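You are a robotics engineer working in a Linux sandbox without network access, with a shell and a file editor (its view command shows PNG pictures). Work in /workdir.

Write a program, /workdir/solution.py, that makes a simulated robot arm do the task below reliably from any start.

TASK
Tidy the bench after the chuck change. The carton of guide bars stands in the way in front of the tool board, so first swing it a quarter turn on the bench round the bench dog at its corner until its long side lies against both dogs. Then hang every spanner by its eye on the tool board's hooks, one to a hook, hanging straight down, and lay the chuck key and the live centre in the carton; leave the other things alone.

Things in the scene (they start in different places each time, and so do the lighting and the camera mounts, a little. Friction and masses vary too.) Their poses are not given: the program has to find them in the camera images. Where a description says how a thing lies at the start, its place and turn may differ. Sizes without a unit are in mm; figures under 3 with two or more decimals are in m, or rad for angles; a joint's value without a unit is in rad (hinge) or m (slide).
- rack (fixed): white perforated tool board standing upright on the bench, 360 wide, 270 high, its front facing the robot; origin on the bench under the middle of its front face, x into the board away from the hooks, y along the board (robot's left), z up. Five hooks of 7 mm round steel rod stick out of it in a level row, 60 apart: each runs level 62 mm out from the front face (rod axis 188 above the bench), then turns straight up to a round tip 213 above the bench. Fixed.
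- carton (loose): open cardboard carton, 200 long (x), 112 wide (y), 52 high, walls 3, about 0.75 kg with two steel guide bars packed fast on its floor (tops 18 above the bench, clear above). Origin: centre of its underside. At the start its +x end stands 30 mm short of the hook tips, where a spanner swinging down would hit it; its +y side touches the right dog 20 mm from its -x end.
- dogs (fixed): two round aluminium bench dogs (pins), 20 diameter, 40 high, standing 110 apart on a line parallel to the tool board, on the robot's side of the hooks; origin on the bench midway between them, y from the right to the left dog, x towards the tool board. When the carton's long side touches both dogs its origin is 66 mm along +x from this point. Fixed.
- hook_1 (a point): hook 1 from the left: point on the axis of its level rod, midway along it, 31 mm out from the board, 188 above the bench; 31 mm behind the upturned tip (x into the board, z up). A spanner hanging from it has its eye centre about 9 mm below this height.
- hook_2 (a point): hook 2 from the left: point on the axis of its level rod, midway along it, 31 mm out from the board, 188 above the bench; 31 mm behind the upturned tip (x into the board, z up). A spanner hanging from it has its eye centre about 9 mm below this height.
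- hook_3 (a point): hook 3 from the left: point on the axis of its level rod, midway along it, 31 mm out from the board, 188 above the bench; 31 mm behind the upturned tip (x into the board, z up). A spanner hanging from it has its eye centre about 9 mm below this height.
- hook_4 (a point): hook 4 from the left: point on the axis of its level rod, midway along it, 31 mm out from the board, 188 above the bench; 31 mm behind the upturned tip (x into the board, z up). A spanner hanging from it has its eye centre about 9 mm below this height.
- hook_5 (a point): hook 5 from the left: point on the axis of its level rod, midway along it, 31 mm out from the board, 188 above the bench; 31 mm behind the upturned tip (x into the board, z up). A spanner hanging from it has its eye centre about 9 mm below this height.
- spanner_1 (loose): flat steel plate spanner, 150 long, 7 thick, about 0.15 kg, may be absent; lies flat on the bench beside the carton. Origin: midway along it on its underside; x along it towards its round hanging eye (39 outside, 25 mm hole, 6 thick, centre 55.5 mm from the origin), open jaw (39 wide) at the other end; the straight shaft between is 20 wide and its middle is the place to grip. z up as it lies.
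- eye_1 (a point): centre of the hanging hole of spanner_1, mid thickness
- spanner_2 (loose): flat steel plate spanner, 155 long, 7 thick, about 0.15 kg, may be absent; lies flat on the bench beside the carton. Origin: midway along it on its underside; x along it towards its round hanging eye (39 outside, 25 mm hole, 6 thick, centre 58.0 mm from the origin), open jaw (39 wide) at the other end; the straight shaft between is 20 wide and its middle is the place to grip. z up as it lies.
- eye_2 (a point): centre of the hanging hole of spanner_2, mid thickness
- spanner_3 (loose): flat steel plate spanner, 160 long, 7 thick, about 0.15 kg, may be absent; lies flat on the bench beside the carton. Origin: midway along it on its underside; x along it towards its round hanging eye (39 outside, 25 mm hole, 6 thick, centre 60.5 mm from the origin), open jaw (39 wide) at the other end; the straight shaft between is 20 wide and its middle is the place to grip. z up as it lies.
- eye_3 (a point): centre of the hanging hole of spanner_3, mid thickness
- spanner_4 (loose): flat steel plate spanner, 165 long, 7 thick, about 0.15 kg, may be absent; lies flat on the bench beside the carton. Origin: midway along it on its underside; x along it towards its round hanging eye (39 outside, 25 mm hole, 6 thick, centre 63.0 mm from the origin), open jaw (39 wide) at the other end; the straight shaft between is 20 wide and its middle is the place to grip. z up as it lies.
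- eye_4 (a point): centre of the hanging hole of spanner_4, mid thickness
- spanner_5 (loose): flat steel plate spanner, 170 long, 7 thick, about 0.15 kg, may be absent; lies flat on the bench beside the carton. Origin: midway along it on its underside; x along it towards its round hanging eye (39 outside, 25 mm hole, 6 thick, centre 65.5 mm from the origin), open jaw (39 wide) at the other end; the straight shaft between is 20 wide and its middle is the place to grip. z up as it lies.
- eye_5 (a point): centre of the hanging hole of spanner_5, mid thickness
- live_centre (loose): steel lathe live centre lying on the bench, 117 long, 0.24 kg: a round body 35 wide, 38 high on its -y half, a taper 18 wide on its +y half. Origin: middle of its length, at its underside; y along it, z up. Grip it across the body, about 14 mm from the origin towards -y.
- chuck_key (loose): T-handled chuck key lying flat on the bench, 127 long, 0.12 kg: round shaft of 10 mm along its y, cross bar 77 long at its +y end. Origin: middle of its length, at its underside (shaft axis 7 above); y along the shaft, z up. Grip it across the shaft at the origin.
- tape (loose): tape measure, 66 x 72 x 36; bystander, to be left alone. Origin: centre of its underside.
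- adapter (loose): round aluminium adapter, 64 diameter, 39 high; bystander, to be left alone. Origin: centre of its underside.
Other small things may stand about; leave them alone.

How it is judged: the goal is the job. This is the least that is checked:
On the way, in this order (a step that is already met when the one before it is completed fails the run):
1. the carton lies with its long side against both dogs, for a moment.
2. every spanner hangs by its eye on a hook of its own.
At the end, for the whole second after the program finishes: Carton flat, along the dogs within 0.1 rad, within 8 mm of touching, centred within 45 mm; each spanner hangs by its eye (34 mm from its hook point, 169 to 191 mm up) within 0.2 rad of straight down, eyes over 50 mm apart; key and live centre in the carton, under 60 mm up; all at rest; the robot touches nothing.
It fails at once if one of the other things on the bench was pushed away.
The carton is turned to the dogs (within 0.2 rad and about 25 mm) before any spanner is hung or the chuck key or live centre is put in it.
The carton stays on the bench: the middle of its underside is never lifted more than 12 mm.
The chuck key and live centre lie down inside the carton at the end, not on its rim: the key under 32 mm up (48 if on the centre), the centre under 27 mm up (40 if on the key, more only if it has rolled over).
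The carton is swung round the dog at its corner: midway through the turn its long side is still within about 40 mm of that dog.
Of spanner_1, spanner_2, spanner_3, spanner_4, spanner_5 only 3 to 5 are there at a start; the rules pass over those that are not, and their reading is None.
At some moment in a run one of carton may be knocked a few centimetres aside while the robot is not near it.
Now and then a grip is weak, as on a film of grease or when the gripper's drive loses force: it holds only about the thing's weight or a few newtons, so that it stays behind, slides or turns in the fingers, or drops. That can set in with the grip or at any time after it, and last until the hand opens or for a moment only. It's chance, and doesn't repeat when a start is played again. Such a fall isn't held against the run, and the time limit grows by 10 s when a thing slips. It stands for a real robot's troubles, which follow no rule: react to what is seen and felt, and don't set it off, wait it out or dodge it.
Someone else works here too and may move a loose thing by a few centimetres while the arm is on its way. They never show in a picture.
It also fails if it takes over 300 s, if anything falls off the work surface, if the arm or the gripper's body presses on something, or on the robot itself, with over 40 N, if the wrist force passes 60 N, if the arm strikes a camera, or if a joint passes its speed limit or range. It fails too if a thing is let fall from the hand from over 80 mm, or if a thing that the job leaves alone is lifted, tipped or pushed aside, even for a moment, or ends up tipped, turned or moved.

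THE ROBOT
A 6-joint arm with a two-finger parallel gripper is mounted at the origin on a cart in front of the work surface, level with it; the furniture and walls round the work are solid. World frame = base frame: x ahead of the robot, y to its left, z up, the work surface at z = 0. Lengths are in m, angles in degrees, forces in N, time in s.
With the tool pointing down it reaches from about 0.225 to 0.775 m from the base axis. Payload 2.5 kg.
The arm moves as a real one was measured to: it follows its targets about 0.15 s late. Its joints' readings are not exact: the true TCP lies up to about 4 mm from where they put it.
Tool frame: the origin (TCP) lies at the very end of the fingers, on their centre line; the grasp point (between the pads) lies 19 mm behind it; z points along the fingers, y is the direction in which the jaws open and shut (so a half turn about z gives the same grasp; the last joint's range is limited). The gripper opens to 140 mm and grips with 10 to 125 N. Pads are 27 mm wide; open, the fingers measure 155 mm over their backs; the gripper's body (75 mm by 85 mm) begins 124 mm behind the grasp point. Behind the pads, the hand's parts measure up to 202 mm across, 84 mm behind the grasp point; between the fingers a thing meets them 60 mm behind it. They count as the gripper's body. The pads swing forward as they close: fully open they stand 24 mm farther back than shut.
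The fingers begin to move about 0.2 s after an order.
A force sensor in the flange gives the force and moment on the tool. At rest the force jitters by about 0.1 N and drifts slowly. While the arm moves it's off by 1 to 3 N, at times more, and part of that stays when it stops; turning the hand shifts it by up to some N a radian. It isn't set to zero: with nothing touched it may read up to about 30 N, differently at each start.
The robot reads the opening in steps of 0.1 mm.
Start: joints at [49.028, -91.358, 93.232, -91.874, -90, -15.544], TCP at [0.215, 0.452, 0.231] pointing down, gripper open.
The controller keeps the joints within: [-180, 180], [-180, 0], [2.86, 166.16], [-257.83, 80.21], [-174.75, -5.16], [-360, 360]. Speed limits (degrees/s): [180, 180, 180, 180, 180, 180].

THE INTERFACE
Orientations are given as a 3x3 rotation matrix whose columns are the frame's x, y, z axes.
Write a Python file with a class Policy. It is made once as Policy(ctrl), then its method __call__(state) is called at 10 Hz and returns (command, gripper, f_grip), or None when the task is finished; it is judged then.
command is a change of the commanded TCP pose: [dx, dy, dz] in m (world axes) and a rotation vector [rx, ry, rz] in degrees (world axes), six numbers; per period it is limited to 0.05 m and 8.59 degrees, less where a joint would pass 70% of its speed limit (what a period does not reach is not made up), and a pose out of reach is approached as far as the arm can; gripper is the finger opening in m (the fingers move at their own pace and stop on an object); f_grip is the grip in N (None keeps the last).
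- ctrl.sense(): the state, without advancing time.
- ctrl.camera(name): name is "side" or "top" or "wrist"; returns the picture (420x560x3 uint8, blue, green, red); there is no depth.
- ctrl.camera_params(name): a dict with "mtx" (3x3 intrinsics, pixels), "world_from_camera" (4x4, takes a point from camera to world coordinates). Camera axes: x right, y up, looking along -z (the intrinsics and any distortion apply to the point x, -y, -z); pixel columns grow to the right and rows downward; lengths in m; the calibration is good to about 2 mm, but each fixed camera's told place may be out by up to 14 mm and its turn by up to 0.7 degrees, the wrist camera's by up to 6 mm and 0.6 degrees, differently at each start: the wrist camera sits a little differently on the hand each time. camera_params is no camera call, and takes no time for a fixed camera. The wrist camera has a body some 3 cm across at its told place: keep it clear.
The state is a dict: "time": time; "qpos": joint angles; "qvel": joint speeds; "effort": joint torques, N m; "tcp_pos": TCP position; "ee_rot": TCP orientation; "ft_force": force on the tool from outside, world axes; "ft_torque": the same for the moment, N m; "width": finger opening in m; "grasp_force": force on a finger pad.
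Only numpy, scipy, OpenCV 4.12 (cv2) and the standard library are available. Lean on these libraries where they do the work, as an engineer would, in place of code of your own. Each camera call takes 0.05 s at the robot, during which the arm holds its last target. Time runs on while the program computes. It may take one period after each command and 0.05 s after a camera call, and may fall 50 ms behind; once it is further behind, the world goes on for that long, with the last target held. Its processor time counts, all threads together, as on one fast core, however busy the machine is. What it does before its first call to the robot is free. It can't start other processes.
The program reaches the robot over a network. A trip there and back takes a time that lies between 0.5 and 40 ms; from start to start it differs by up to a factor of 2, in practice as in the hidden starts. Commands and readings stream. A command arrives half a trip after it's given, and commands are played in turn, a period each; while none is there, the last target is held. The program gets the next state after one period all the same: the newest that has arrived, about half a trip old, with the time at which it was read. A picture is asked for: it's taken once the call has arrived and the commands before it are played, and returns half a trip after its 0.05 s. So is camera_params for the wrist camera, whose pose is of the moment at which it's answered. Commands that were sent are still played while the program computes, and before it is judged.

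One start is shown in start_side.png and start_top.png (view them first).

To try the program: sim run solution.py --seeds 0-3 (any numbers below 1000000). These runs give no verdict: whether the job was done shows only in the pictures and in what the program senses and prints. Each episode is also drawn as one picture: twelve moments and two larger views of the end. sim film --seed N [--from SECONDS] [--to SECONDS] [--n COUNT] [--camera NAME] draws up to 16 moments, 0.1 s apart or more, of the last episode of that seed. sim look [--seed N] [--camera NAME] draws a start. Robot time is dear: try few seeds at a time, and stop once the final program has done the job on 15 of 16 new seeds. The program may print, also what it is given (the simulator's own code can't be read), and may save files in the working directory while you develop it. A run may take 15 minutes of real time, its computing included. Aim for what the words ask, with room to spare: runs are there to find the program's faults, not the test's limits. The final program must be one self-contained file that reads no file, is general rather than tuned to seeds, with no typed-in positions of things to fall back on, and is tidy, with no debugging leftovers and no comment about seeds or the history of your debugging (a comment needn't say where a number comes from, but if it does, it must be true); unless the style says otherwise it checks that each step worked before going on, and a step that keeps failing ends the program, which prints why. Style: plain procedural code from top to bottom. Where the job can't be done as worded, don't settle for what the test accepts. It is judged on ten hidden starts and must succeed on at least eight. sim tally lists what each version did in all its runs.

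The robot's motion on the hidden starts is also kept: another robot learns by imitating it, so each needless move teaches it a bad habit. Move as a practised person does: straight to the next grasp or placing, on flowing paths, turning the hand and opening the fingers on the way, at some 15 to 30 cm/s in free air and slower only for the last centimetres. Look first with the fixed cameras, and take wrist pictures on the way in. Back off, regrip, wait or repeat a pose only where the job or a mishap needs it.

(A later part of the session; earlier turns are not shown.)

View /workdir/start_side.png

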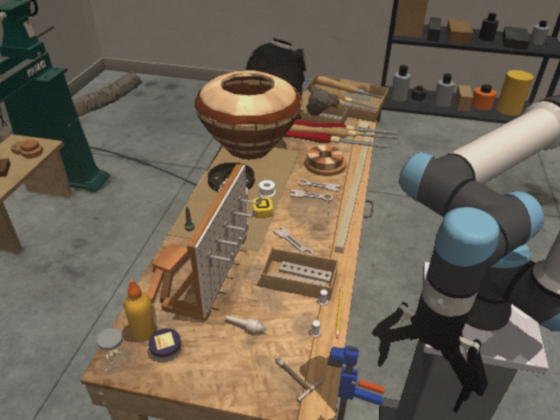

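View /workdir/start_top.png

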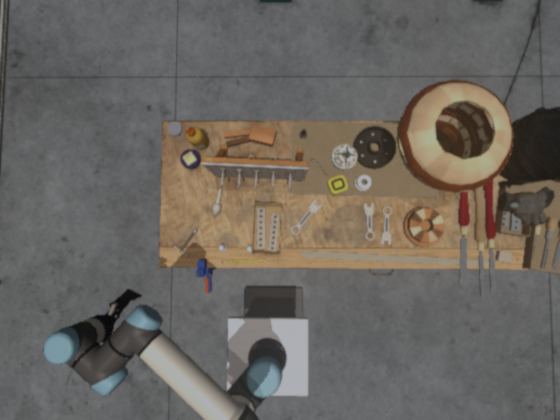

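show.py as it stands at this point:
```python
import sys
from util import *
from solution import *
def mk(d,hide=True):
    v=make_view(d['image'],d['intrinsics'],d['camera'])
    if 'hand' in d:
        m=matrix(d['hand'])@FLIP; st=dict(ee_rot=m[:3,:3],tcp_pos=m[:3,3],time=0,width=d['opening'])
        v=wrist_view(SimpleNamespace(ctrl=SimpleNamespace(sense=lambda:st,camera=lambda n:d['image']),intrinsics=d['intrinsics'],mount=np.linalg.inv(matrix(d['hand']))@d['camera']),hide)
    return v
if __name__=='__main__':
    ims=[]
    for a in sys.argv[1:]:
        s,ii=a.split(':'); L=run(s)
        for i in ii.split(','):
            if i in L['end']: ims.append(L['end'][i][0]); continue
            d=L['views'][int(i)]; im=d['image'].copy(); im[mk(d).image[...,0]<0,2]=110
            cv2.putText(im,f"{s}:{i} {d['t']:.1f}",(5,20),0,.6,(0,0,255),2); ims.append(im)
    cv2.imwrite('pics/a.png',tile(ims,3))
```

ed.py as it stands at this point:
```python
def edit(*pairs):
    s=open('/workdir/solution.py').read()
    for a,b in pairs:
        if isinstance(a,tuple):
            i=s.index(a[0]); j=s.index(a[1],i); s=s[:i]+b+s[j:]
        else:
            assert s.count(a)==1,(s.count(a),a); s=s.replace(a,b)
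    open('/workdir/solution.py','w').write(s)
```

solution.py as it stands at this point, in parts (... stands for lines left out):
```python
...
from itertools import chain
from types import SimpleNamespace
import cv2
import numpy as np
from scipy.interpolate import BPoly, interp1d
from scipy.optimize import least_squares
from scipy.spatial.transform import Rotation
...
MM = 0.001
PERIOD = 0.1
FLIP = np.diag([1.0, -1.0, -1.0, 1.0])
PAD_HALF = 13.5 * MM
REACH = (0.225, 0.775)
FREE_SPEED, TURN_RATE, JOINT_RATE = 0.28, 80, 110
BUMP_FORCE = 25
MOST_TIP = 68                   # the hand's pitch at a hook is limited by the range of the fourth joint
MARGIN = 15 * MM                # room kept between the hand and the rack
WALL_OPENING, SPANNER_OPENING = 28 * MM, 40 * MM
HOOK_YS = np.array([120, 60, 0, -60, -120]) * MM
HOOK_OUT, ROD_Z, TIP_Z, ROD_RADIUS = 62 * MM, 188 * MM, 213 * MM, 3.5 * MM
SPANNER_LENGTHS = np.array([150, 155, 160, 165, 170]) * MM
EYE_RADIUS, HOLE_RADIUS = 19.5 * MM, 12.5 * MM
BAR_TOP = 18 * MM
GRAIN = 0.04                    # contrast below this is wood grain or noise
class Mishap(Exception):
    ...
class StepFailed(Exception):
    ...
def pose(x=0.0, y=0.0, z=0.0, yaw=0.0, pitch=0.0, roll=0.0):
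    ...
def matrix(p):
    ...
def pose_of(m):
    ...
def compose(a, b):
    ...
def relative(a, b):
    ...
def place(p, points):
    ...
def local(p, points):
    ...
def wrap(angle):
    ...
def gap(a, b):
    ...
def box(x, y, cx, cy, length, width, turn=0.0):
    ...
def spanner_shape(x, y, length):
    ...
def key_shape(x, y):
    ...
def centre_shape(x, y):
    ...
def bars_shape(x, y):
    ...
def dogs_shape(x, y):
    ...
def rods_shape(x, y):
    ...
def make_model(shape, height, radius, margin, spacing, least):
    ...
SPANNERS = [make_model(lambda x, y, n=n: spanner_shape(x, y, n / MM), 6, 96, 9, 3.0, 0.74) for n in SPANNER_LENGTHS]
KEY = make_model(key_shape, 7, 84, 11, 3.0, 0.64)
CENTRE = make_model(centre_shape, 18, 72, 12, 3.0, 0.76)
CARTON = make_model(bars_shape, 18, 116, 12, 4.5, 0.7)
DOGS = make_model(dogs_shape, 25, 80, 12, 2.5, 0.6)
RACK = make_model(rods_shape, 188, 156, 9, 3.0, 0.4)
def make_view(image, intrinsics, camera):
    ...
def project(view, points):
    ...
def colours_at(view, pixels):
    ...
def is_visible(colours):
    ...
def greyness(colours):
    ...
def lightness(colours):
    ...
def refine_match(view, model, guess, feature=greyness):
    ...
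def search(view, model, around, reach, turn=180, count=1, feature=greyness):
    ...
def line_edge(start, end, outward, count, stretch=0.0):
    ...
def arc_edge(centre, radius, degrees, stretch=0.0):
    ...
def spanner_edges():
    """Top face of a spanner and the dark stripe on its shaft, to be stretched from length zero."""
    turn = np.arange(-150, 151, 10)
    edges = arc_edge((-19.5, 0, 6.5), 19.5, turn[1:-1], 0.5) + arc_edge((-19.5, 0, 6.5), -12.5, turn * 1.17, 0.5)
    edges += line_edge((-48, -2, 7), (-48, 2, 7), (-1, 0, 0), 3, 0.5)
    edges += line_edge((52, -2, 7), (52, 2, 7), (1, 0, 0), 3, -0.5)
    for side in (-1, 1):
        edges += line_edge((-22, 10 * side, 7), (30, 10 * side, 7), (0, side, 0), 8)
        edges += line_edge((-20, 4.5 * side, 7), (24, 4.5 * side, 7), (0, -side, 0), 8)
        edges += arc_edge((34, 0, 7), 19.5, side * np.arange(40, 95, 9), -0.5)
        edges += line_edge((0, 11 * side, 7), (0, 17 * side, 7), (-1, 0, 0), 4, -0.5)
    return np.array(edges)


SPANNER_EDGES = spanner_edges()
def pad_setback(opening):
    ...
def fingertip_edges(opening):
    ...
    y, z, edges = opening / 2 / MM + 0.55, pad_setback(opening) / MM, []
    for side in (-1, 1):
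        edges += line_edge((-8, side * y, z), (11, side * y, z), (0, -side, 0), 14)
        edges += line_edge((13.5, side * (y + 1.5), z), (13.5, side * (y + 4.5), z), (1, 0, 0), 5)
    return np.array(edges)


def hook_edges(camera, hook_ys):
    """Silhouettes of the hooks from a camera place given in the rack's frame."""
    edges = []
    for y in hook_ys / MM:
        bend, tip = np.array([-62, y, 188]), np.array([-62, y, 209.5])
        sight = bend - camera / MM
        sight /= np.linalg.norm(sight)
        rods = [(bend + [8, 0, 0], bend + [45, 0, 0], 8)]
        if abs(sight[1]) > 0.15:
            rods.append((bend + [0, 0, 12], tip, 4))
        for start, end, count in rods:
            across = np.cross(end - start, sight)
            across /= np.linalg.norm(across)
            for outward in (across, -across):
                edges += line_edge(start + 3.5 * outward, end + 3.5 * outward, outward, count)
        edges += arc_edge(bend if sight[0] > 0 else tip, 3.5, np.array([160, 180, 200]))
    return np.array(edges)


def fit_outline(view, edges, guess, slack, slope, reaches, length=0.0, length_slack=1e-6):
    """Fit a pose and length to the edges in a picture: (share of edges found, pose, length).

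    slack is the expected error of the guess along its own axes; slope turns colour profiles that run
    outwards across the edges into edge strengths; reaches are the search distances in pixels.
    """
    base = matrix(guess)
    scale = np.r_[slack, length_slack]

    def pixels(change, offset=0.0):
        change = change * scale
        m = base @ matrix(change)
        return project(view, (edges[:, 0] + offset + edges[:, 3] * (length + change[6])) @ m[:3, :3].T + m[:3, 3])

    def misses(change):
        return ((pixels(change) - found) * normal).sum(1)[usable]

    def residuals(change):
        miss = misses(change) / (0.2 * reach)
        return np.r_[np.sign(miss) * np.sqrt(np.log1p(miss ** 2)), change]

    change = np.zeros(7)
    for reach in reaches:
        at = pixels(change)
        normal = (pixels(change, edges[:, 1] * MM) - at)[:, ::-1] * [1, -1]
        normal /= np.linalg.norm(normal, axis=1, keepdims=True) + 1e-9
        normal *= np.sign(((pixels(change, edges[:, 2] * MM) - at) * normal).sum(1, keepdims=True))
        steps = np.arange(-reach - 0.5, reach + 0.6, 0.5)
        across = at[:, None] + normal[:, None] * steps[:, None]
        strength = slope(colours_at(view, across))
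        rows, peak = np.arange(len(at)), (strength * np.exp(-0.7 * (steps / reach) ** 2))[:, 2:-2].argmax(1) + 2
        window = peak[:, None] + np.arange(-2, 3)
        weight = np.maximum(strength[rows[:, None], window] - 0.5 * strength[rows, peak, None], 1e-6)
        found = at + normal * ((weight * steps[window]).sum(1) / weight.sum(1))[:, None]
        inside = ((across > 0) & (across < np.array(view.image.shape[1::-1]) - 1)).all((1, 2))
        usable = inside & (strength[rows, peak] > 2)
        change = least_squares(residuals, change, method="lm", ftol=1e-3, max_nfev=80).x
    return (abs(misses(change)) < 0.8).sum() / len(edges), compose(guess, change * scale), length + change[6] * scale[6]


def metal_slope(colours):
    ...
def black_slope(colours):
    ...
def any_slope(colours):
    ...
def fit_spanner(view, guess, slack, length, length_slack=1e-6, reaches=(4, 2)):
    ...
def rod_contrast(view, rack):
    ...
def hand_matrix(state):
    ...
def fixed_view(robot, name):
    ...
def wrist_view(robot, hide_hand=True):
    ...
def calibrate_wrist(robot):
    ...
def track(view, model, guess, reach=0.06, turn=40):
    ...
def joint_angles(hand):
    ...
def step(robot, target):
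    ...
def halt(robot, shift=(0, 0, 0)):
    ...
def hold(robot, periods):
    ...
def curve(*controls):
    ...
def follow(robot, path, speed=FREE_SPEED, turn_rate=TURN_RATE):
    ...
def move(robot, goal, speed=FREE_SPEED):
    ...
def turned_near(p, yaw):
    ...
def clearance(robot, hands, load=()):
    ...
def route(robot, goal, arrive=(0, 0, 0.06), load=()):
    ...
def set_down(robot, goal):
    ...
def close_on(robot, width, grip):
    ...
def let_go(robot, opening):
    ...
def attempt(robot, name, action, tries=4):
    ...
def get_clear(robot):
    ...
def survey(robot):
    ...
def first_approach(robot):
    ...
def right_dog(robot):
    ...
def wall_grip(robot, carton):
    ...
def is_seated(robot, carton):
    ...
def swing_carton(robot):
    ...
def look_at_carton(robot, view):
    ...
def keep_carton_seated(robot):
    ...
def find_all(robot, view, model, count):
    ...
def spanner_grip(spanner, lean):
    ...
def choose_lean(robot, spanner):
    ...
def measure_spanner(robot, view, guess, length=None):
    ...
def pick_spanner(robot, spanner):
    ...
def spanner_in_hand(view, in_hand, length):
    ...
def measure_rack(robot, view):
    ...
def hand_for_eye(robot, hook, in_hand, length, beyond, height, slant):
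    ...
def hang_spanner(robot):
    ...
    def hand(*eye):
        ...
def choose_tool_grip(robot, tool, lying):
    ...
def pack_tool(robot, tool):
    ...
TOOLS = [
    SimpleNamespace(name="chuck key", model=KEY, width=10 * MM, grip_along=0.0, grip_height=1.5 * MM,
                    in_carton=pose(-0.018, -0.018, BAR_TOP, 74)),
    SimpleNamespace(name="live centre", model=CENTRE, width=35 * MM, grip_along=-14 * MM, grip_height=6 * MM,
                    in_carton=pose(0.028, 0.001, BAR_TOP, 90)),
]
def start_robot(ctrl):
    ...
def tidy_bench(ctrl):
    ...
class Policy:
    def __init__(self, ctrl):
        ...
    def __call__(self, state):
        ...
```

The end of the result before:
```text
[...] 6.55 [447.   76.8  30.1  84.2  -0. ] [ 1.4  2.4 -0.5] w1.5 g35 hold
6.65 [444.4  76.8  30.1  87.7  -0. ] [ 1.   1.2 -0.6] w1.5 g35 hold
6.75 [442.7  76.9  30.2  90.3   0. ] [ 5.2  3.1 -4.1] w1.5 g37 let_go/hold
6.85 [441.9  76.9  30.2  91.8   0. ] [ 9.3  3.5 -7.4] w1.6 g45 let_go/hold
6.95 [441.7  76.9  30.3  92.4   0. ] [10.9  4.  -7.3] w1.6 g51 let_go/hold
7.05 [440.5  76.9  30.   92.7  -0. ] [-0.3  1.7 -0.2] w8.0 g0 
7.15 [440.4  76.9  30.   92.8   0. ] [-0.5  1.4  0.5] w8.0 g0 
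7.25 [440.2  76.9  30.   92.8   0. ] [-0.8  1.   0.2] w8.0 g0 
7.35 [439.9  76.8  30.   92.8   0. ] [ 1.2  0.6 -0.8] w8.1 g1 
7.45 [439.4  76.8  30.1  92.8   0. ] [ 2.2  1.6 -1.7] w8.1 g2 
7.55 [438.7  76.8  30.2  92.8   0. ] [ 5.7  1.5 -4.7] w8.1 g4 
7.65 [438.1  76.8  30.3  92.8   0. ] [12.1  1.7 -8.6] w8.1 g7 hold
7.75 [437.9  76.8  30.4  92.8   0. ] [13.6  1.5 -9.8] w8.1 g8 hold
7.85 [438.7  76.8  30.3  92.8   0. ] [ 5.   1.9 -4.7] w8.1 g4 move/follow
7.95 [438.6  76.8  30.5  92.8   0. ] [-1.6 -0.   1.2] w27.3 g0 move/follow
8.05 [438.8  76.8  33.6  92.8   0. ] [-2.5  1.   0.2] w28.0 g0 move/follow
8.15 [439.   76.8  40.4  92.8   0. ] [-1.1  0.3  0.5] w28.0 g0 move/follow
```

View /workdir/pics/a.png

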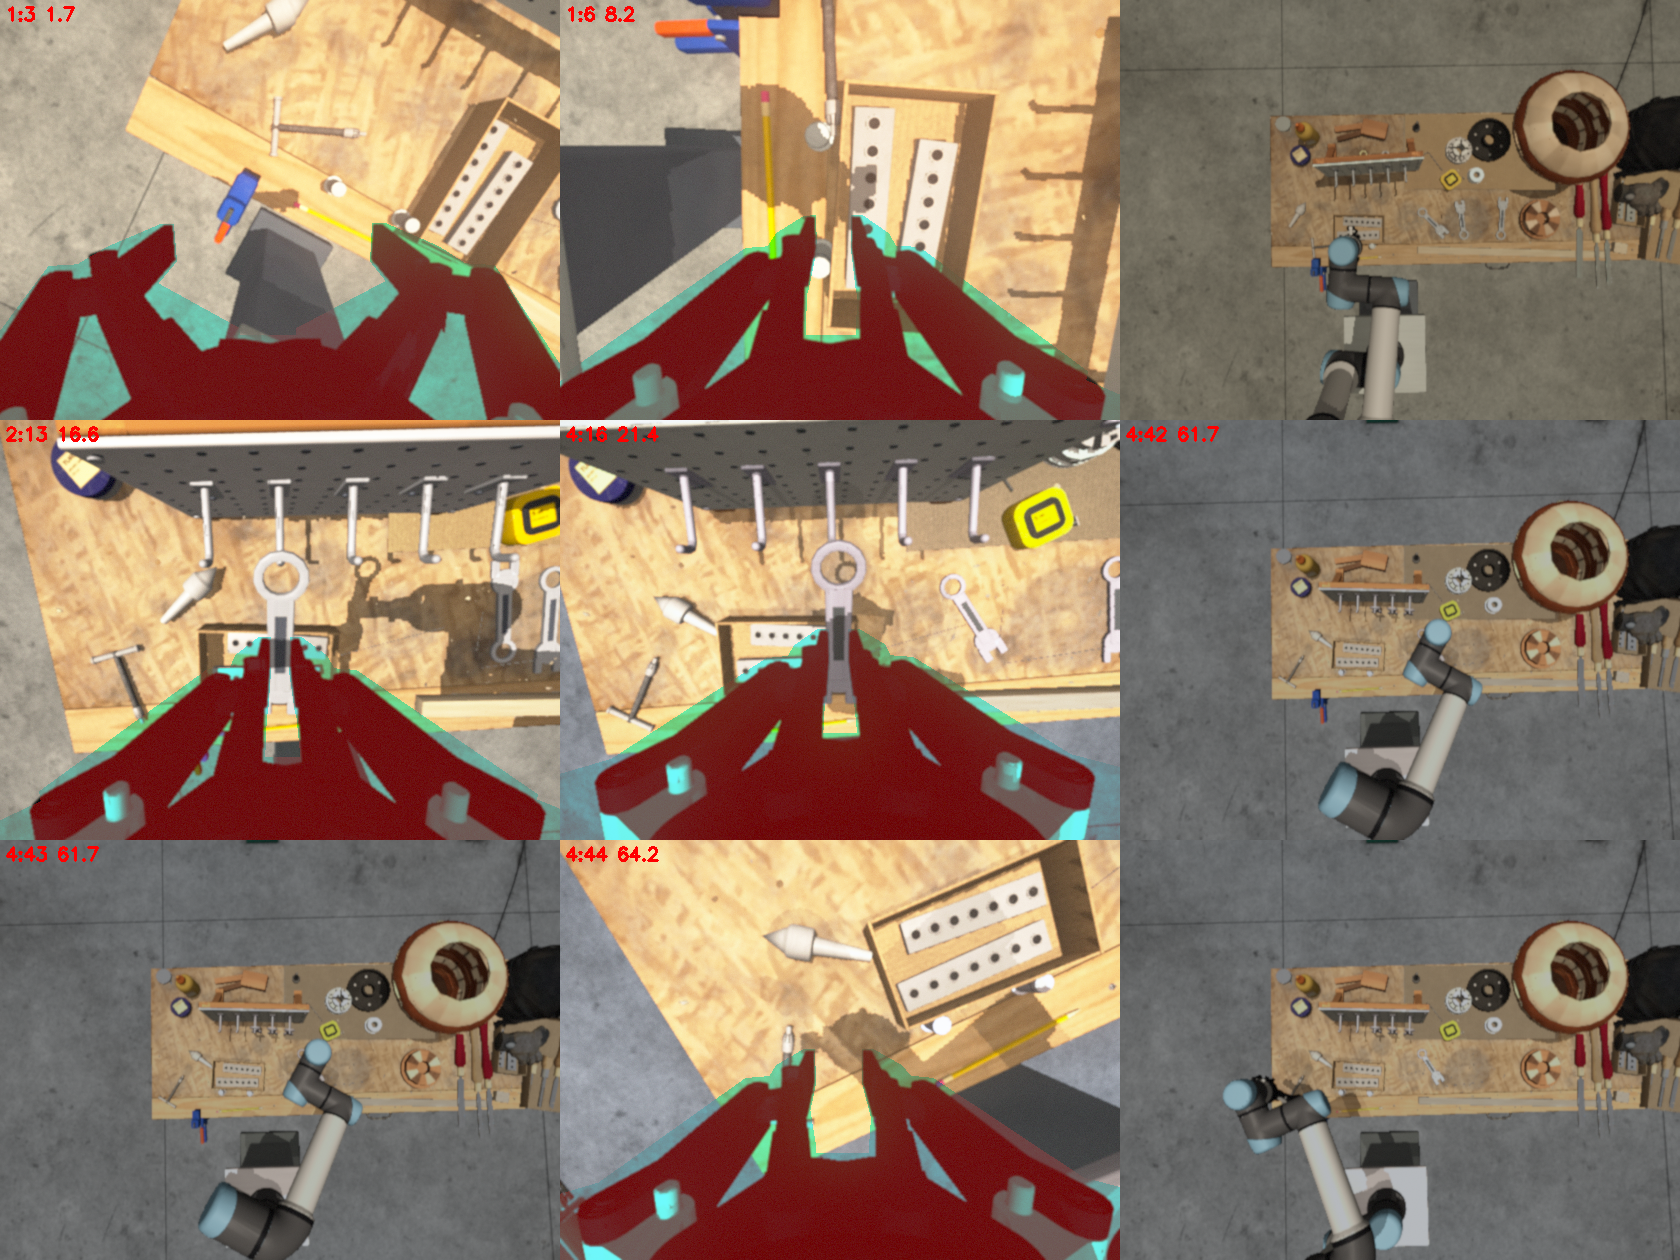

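```bash
cd /workdir; cat > t3.py <<'E'
from show import *
import re
def parse(l): return np.array(re.search(r'\[(.*?)\]',l)[1].split(),float)/[1e3,1e3,1e3,1,1,1]
def overlay(d,E,p,L=0,box=None,k=4):
    v=mk(d); im=cv2.resize(d['image'],None,fx=k,fy=k,interpolation=cv2.INTER_CUBIC)
    for u in project(v,place(p,E[:,0]+E[:,3]*L)): cv2.circle(im,tuple(((u+.5)*k-.5).round().astype(int)),1,(0,0,255),-1)
    return im if box is None else im[box[1]*k:box[3]*k,box[0]*k:box[2]*k]
if __name__=='__main__':
  ims=[];rk=[]
  for s in (0,2,3,4):
    R=run(s); fits=[l for l in R['txt'] if '<fit_spanner' in l]; last={}
    for l in fits: last[int(l.split()[1][1:])]=l
    for i,l in last.items():
        d=R['views'][i]
        if d['hand'][2]>.04: continue
        v=mk(d); p=parse(l)*[1,1,0,1,0,0]
        sh,p,L=fit_spanner(v,p,pose(.003,.003,1e-5,2,.001,.001),.16,.01,(7,4,2))
        L0=SPANNER_LENGTHS[abs(SPANNER_LENGTHS-L).argmin()]; print(s,i,round(sh,2),round(L*1e3,1))
        x,y=np.mgrid[.095:-.095:-.0002,.025:-.025:-.0002]
        o=colours_at(mk(d,False),project(v,place(p,np.dstack([x,y,0*x+.007])))).astype(np.uint8)
        for q in SPANNER_EDGES[:,0]+SPANNER_EDGES[:,3]*L: cv2.circle(o,(int(round((.025-q[1])/.0002)),int(round((.095-q[0])/.0002))),1,(0,0,255),-1)
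        ims.append(o)
    l=[l for l in R['txt'] if '<measure_rack' in l][-1]; d=R['views'][int(l.split()[1][1:])];p=parse(l)
    rk.append(overlay(d,hook_edges(local(p,d['camera'][:3,3]),HOOK_YS),p,0,(110,60 if s else 90,530,160 if s else 190)))
  cv2.imwrite('pics/a.png',np.hstack(ims[::3]));cv2.imwrite('pics/b.png',np.vstack(rk))
E
python3 t3.py
```

View /workdir/pics/a.png

View /workdir/pics/b.png

```text
0 10 0.94 150.3
0 16 0.92 161.3
0 22 0.96 171.1
0 28 0.94 156.7
2 11 0.87 154.8
2 17 0.89 160.3
2 23 0.91 165.4
2 29 0.89 150.5
3 10 0.89 166.5
3 16 0.88 151.1
3 22 0.87 171.3
4 10 0.9 155.6
4 14 0.92 151.5
4 20 0.86 155.9
4 24 0.94 166.4
4 30 0.86 156.0
4 34 0.95 161.8
4 40 0.89 155.5
```

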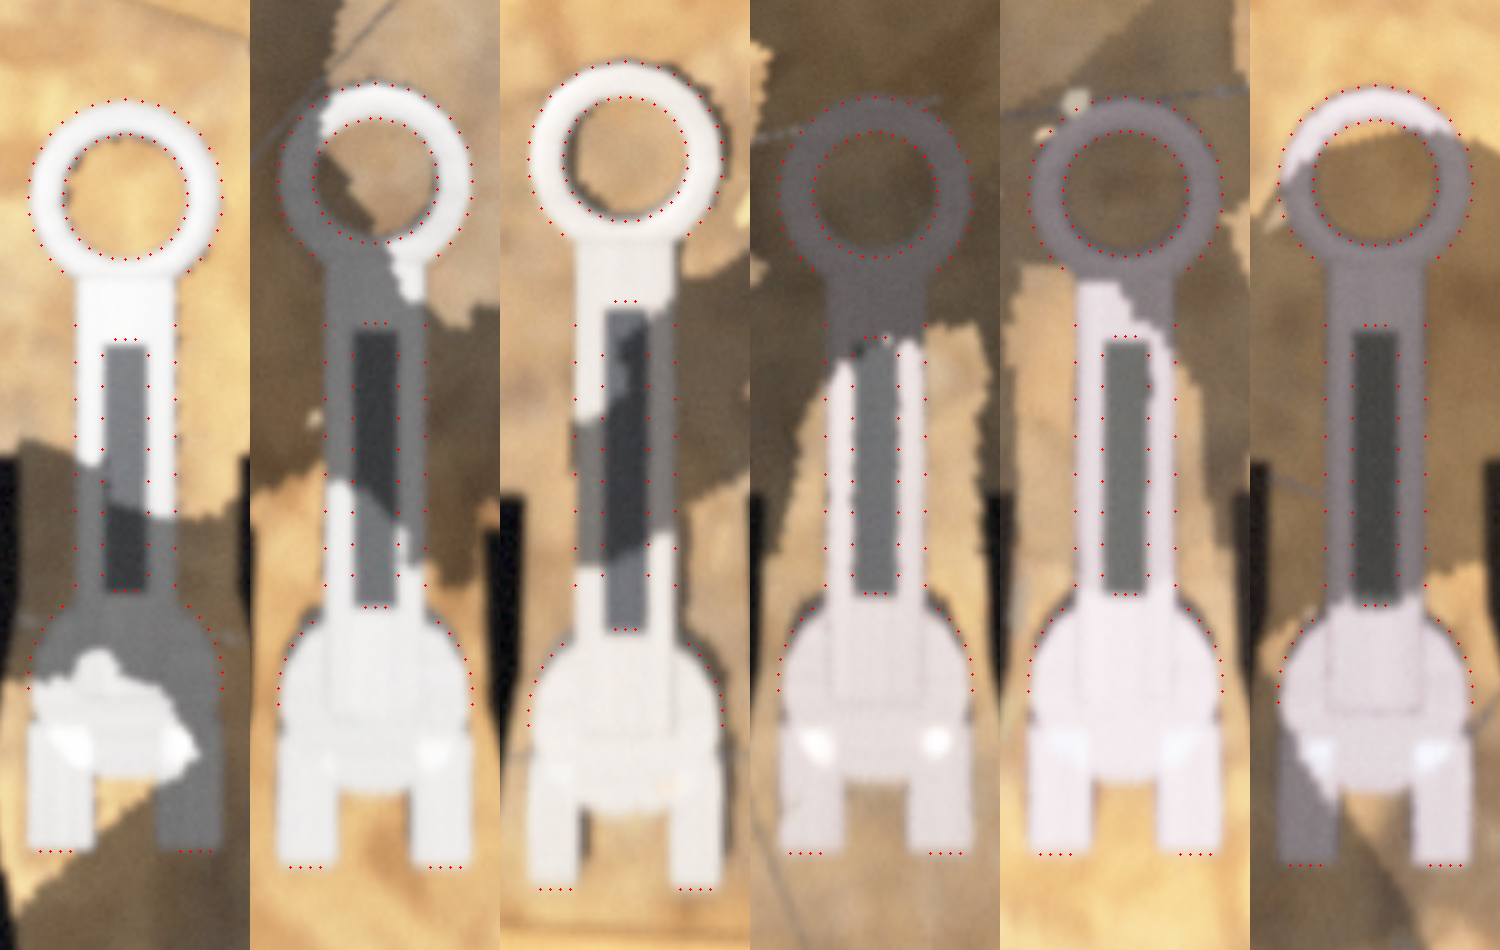

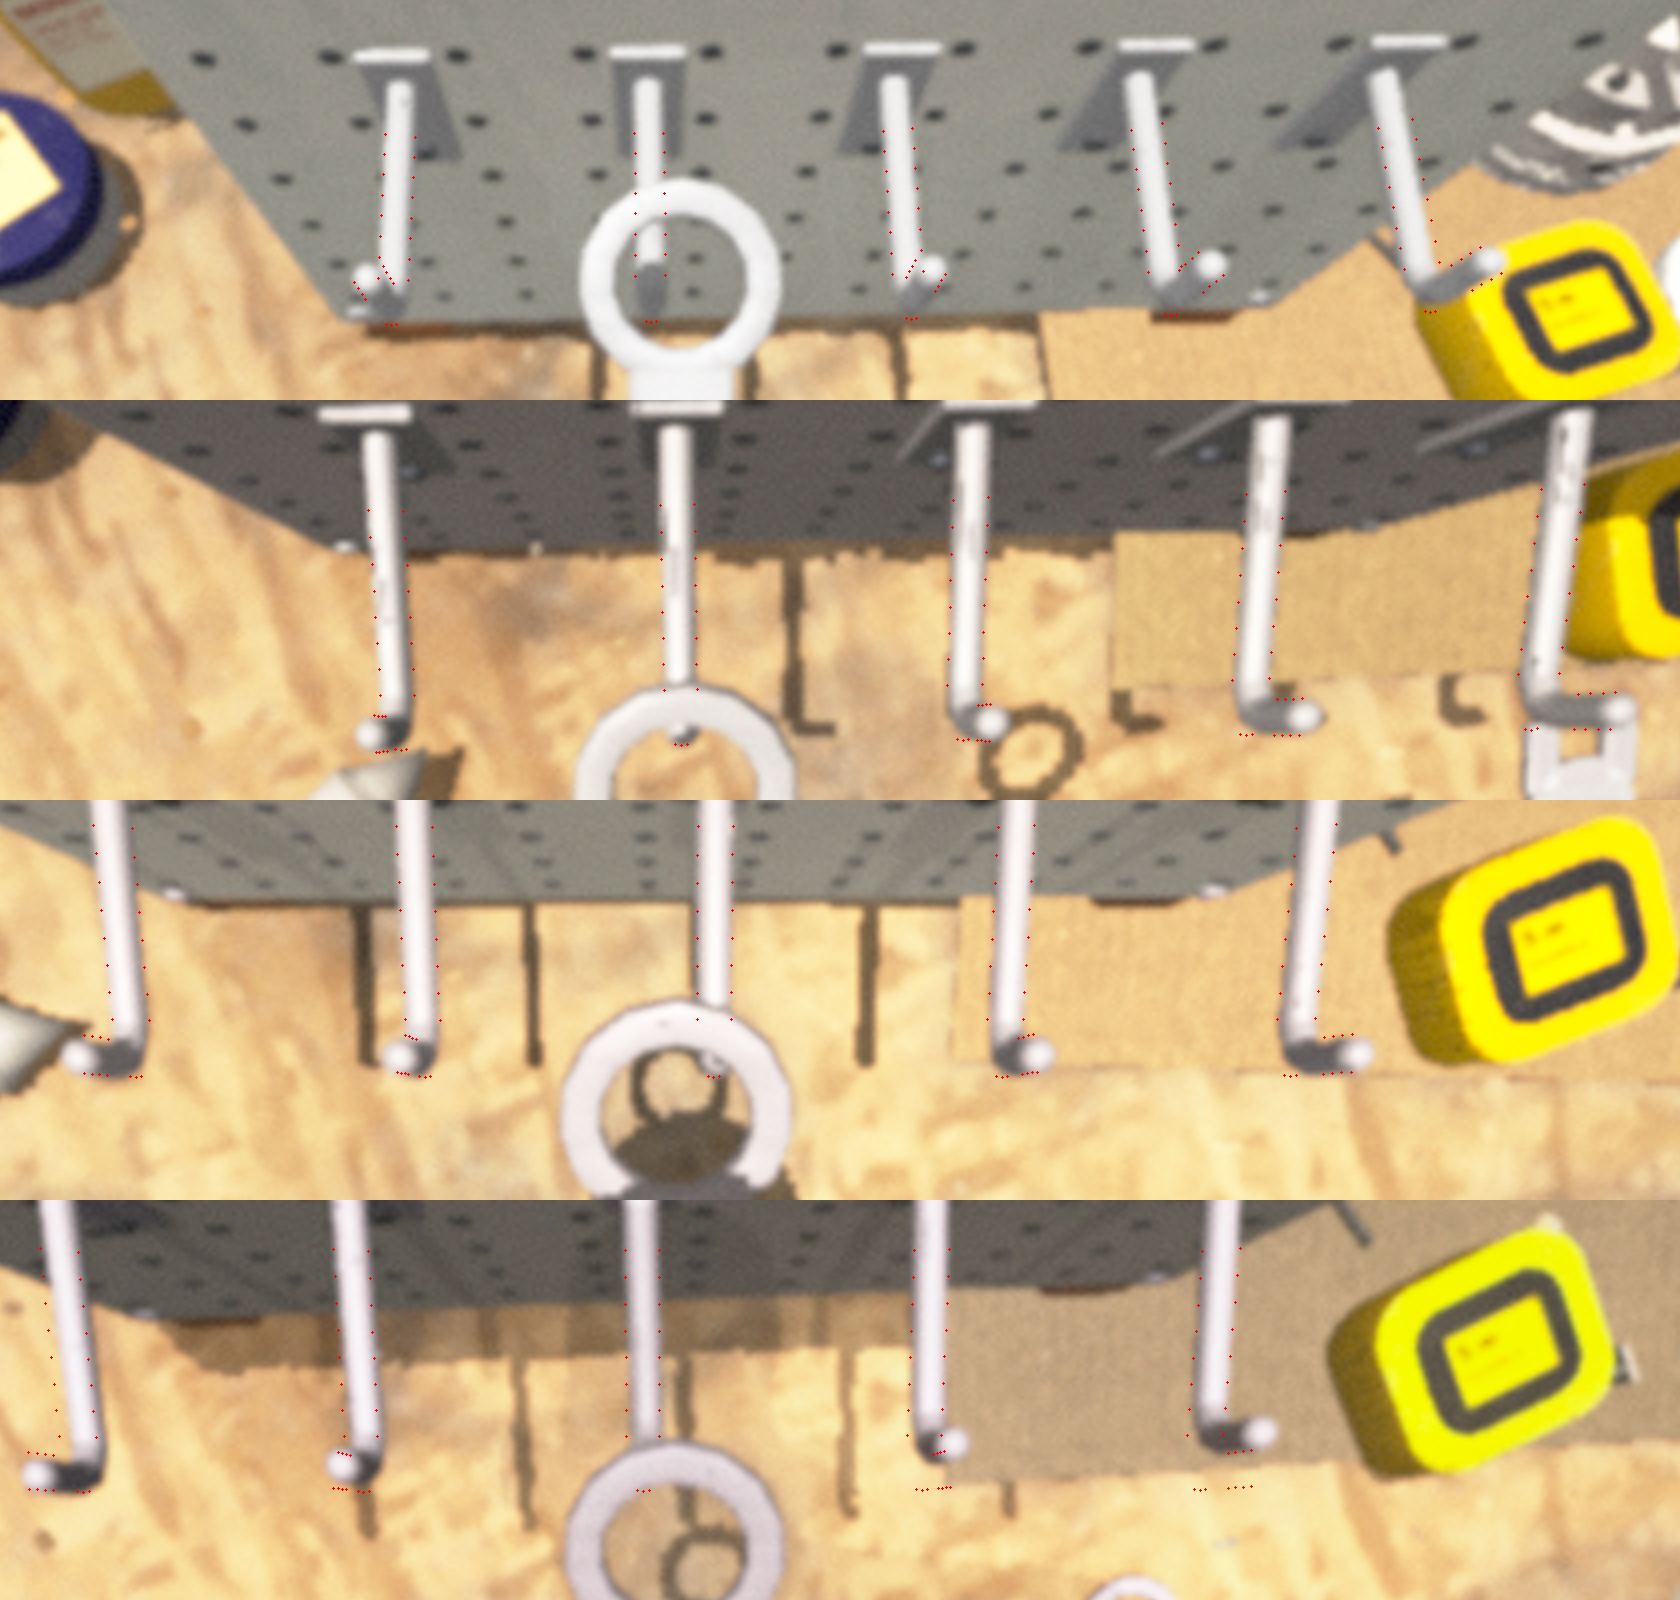

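```bash
cd /workdir; python3 - <<'E'
from ed import edit
edit((("def hook_edges","def fit_outline"),'''def hook_lines():
    """What shines on each hook: the top of its rod, its round tip and the top of its back plate."""
    lines = []
    for y in HOOK_YS / MM:
        lines += line_edge((-52, y, 189), (-14, y, 189), (0, 1, 0), 6)
        lines += line_edge((-62, y - 0.5, 210.5), (-62, y + 0.5, 210.5), (1, 0, 0), 4)
        lines += line_edge((-62.5, y, 210.5), (-61.5, y, 210.5), (0, 1, 0), 2)
        lines += line_edge((-1.5, y - 6, 200), (-1.5, y + 6, 200), (1, 0, 0), 4)
    return np.array(lines)


HOOK_LINES = hook_lines()


'''),
("(-19.5, 0, 6.5), 19.5,","(-19.5, 0, 6.5), 19.25,"),("(-48, -2, 7), (-48, 2, 7)","(-49.2, -2, 7), (-49.2, 2, 7)"),
("(-20, 4.5 * side, 7), (24, 4.5 * side, 7)","(-20, 4.3 * side, 7), (23, 4.3 * side, 7)"),
("(-22, 10 * side, 7), (30, 10 * side, 7)","(-22, 9.8 * side, 7), (30, 9.8 * side, 7)"))
E
cat > t4.py <<'E'
from t3 import *
import time
S=[];rk=[]
for s in (0,2,3,4):
    R=run(s)
    for l in [l for l in R['txt'] if '<measure_rack' in l]:
        d=R['views'][int(l.split()[1][1:])];p=parse(l)*[1,1,0,1,0,0];v=mk(d,False)
        v.image=-400*cv2.Laplacian(cv2.GaussianBlur(lightness(v.image),None,2.2),-1)
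        E=HOOK_LINES[HOOK_LINES[:,0,0]<-.005]
        c=[compose(p,pose(x*MM,y*MM,0,w)) for x in range(-12,13,2) for y in range(-6,7,2) for w in (-2,-1,0,1,2)]
        p=c[colours_at(v,project(v,np.array([place(q,E[:,0]) for q in c]))).clip(0,12).sum(1).argmax()]
        sh,p,_=fit_outline(v,E,p,pose(.004,.003,.003,1,.1,.2),lambda a:a,(4,3,2))
        x,z,y=np.meshgrid(np.arange(-8,4,.5)*MM,np.arange(190,220)*MM,np.r_[HOOK_YS-.006,HOOK_YS+.006])
        r=colours_at(v,project(v,place(p,np.stack([x,y,z],-1).reshape(-1,10,3)))).mean(1).reshape(x.shape[:2]);S.append(r)
        print(s,round(sh,2),p,relative(p,d['dogs']),[-8+.5*r[k].argmax() for k in (5,10,15,20)])
    rk.append(overlay(d,HOOK_LINES,p,0,(110,40 if s else 80,530,150 if s else 190)))
    last={}
    for l in R['txt']:
        if '<fit_spanner' in l: last[int(l.split()[1][1:])]=l
    for i,l in last.items():
        d=R['views'][i]
        if d['hand'][2]>.17: continue
        v=mk(d); p=parse(l)*[1,1,0,1,0,0]
        sh,q,L=fit_spanner(v,p,pose(.003,.003,.0015,2,.05,.05),.16,.01,(7,4,2))
        L0=SPANNER_LENGTHS[abs(SPANNER_LENGTHS-L).argmin()]
        sh,p,_=fit_spanner(v,q,pose(.003,.003,.003,2,.05,.05),L0)
        print('   h%.0f L%.1f z%.1f z%.1f'%(d['hand'][2]*1e3,L*1e3,q[2]*1e3,p[2]*1e3),round(sh,2),end='\n' if d['hand'][2]<.04 else '')
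cv2.imwrite('pics/b.png',np.vstack(rk))
E
python3 t4.py
```

View /workdir/pics/b.png

```text
0 1.0 [ 0.7128  0.0064  0.0029 -3.6666 -0.0113  0.1571] [-0.2766  0.0777 -0.0031 -0.4721  0.0126 -0.157 ] [np.float64(2.0), np.float64(-1.5), np.float64(-5.0), np.float64(-8.0)]
0 0.88 [ 0.7126  0.0065  0.0029 -3.5752 -0.0112  0.0853] [-0.2764  0.0782 -0.003  -0.5635  0.012  -0.0852] [np.float64(2.0), np.float64(-1.5), np.float64(-4.5), np.float64(-8.0)]
   h112 L158.1 z-1.3 z-2.4 0.69   h56 L150.9 z-1.4 z0.1 0.94   h24 L151.2 z-1.5 z0.3 0.94
   h106 L160.9 z0.1 z1.7 0.92   h60 L161.6 z-0.9 z1.3 0.93   h31 L161.3 z-0.1 z1.4 0.95
   h105 L171.0 z-0.5 z1.1 0.87   h60 L171.4 z-0.9 z0.9 0.92   h30 L171.3 z-0.3 z1.1 0.94
   h108 L156.4 z-0.6 z1.9 0.69   h60 L156.2 z0.4 z2.2 0.98   h31 L156.4 z0.5 z2.2 0.95
2 0.93 [ 0.7049  0.0068  0.0035 -2.6467  0.0199 -0.2656] [-0.2764  0.0826 -0.003  -1.7975 -0.0282  0.2648] [np.float64(0.0), np.float64(-1.5), np.float64(-3.0), np.float64(-4.5)]
2 0.9 [ 0.7056  0.0063  0.0036 -2.7706  0.0227 -0.3315] [-0.2773  0.0825 -0.0031 -1.6736 -0.0324  0.3307] [np.float64(-0.5), np.float64(-2.0), np.float64(-3.0), np.float64(-4.5)]
   h111 L156.4 z-2.4 z-0.3 0.9   h60 L155.5 z-0.9 z-0.3 0.96   h29 L154.9 z-0.2 z-0.3 0.91
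   h106 L160.6 z-0.7 z-0.1 0.96   h59 L161.0 z-1.2 z0.1 0.98   h29 L160.9 z-0.7 z0.3 0.93
   h111 L160.6 z-0.8 z-1.2 0.79   h59 L165.6 z-0.4 z0.2 0.98   h28 L165.5 z-0.1 z0.3 0.93
   h107 L150.9 z-0.8 z0.7 0.99   h60 L150.5 z-0.1 z0.8 0.95   h30 L150.3 z0.3 z0.7 0.91
3 1.0 [ 0.7002  0.0043  0.0027  0.5893 -0.0003 -0.0633] [-0.2804  0.0861 -0.0026 -0.3392 -0.0001  0.0633] [np.float64(0.5), np.float64(-1.0), np.float64(-3.0), np.float64(-5.0)]
3 1.0 [ 0.7006  0.0038  0.0027  0.4012 -0.004  -0.1203] [-0.2811  0.0857 -0.0026 -0.1512  0.0037  0.1203] [np.float64(0.5), np.float64(-1.5), np.float64(-3.0), np.float64(-4.5)]
   h115 L166.0 z-0.2 z1.2 0.72   h60 L166.8 z-1.2 z1.2 0.93   h25 L167.1 z-1.0 z1.3 0.9
   h113 L151.5 z-1.2 z1.7 0.9   h60 L151.6 z-1.1 z0.9 0.89   h24 L151.5 z-0.6 z1.1 0.85
   h106 L171.0 z-0.6 z0.5 0.81   h60 L171.2 z-0.2 z1.2 0.91   h30 L171.2 z0.0 z1.3 0.88
4 1.0 [ 0.7197  0.0149  0.0031 -2.9839 -0.0007 -0.0978] [-0.2774  0.0726 -0.0029 -1.4604 -0.0018  0.0978] [np.float64(0.5), np.float64(-1.5), np.float64(-3.0), np.float64(-5.0)]
4 0.93 [ 0.7191  0.0153  0.003  -2.8953 -0.0025 -0.0106] [-0.2767  0.0726 -0.003  -1.5491  0.0022  0.0106] [np.float64(0.5), np.float64(-1.0), np.float64(-2.5), np.float64(-4.0)]
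   h110 L155.7 z-1.0 z0.1 0.75   h56 L156.7 z-2.2 z0.5 0.97   h19 L157.1 z-2.1 z0.7 0.93
   h109 L151.7 z-1.1 z1.6 0.92   h60 L152.2 z-1.4 z1.8 0.94   h25 L152.3 z-1.3 z1.5 0.9
   h117 L155.8 z-1.6 z-0.6 0.63   h58 L156.8 z-2.1 z0.4 0.96   h20 L156.5 z-1.1 z0.8 0.95
   h115 L166.2 z-0.4 z0.6 0.87   h60 L166.2 z0.0 z1.5 0.96   h24 L166.4 z-0.1 z1.4 0.92
   h120 L156.3 z-2.4 z-0.9 0.75   h57 L156.6 z-2.6 z-0.2 0.95   h20 L156.6 z-1.1 z1.1 0.92
   h108 L160.7 z0.6 z1.7 0.83   h70 L161.6 z-0.3 z2.0 0.96   h31 L161.9 z-0.3 z2.0 0.93
   h123 L155.9 z-1.5 z0.0 0.89   h57 L156.7 z-2.2 z0.3 0.95   h19 L157.0 z-2.2 z0.5 0.91
```

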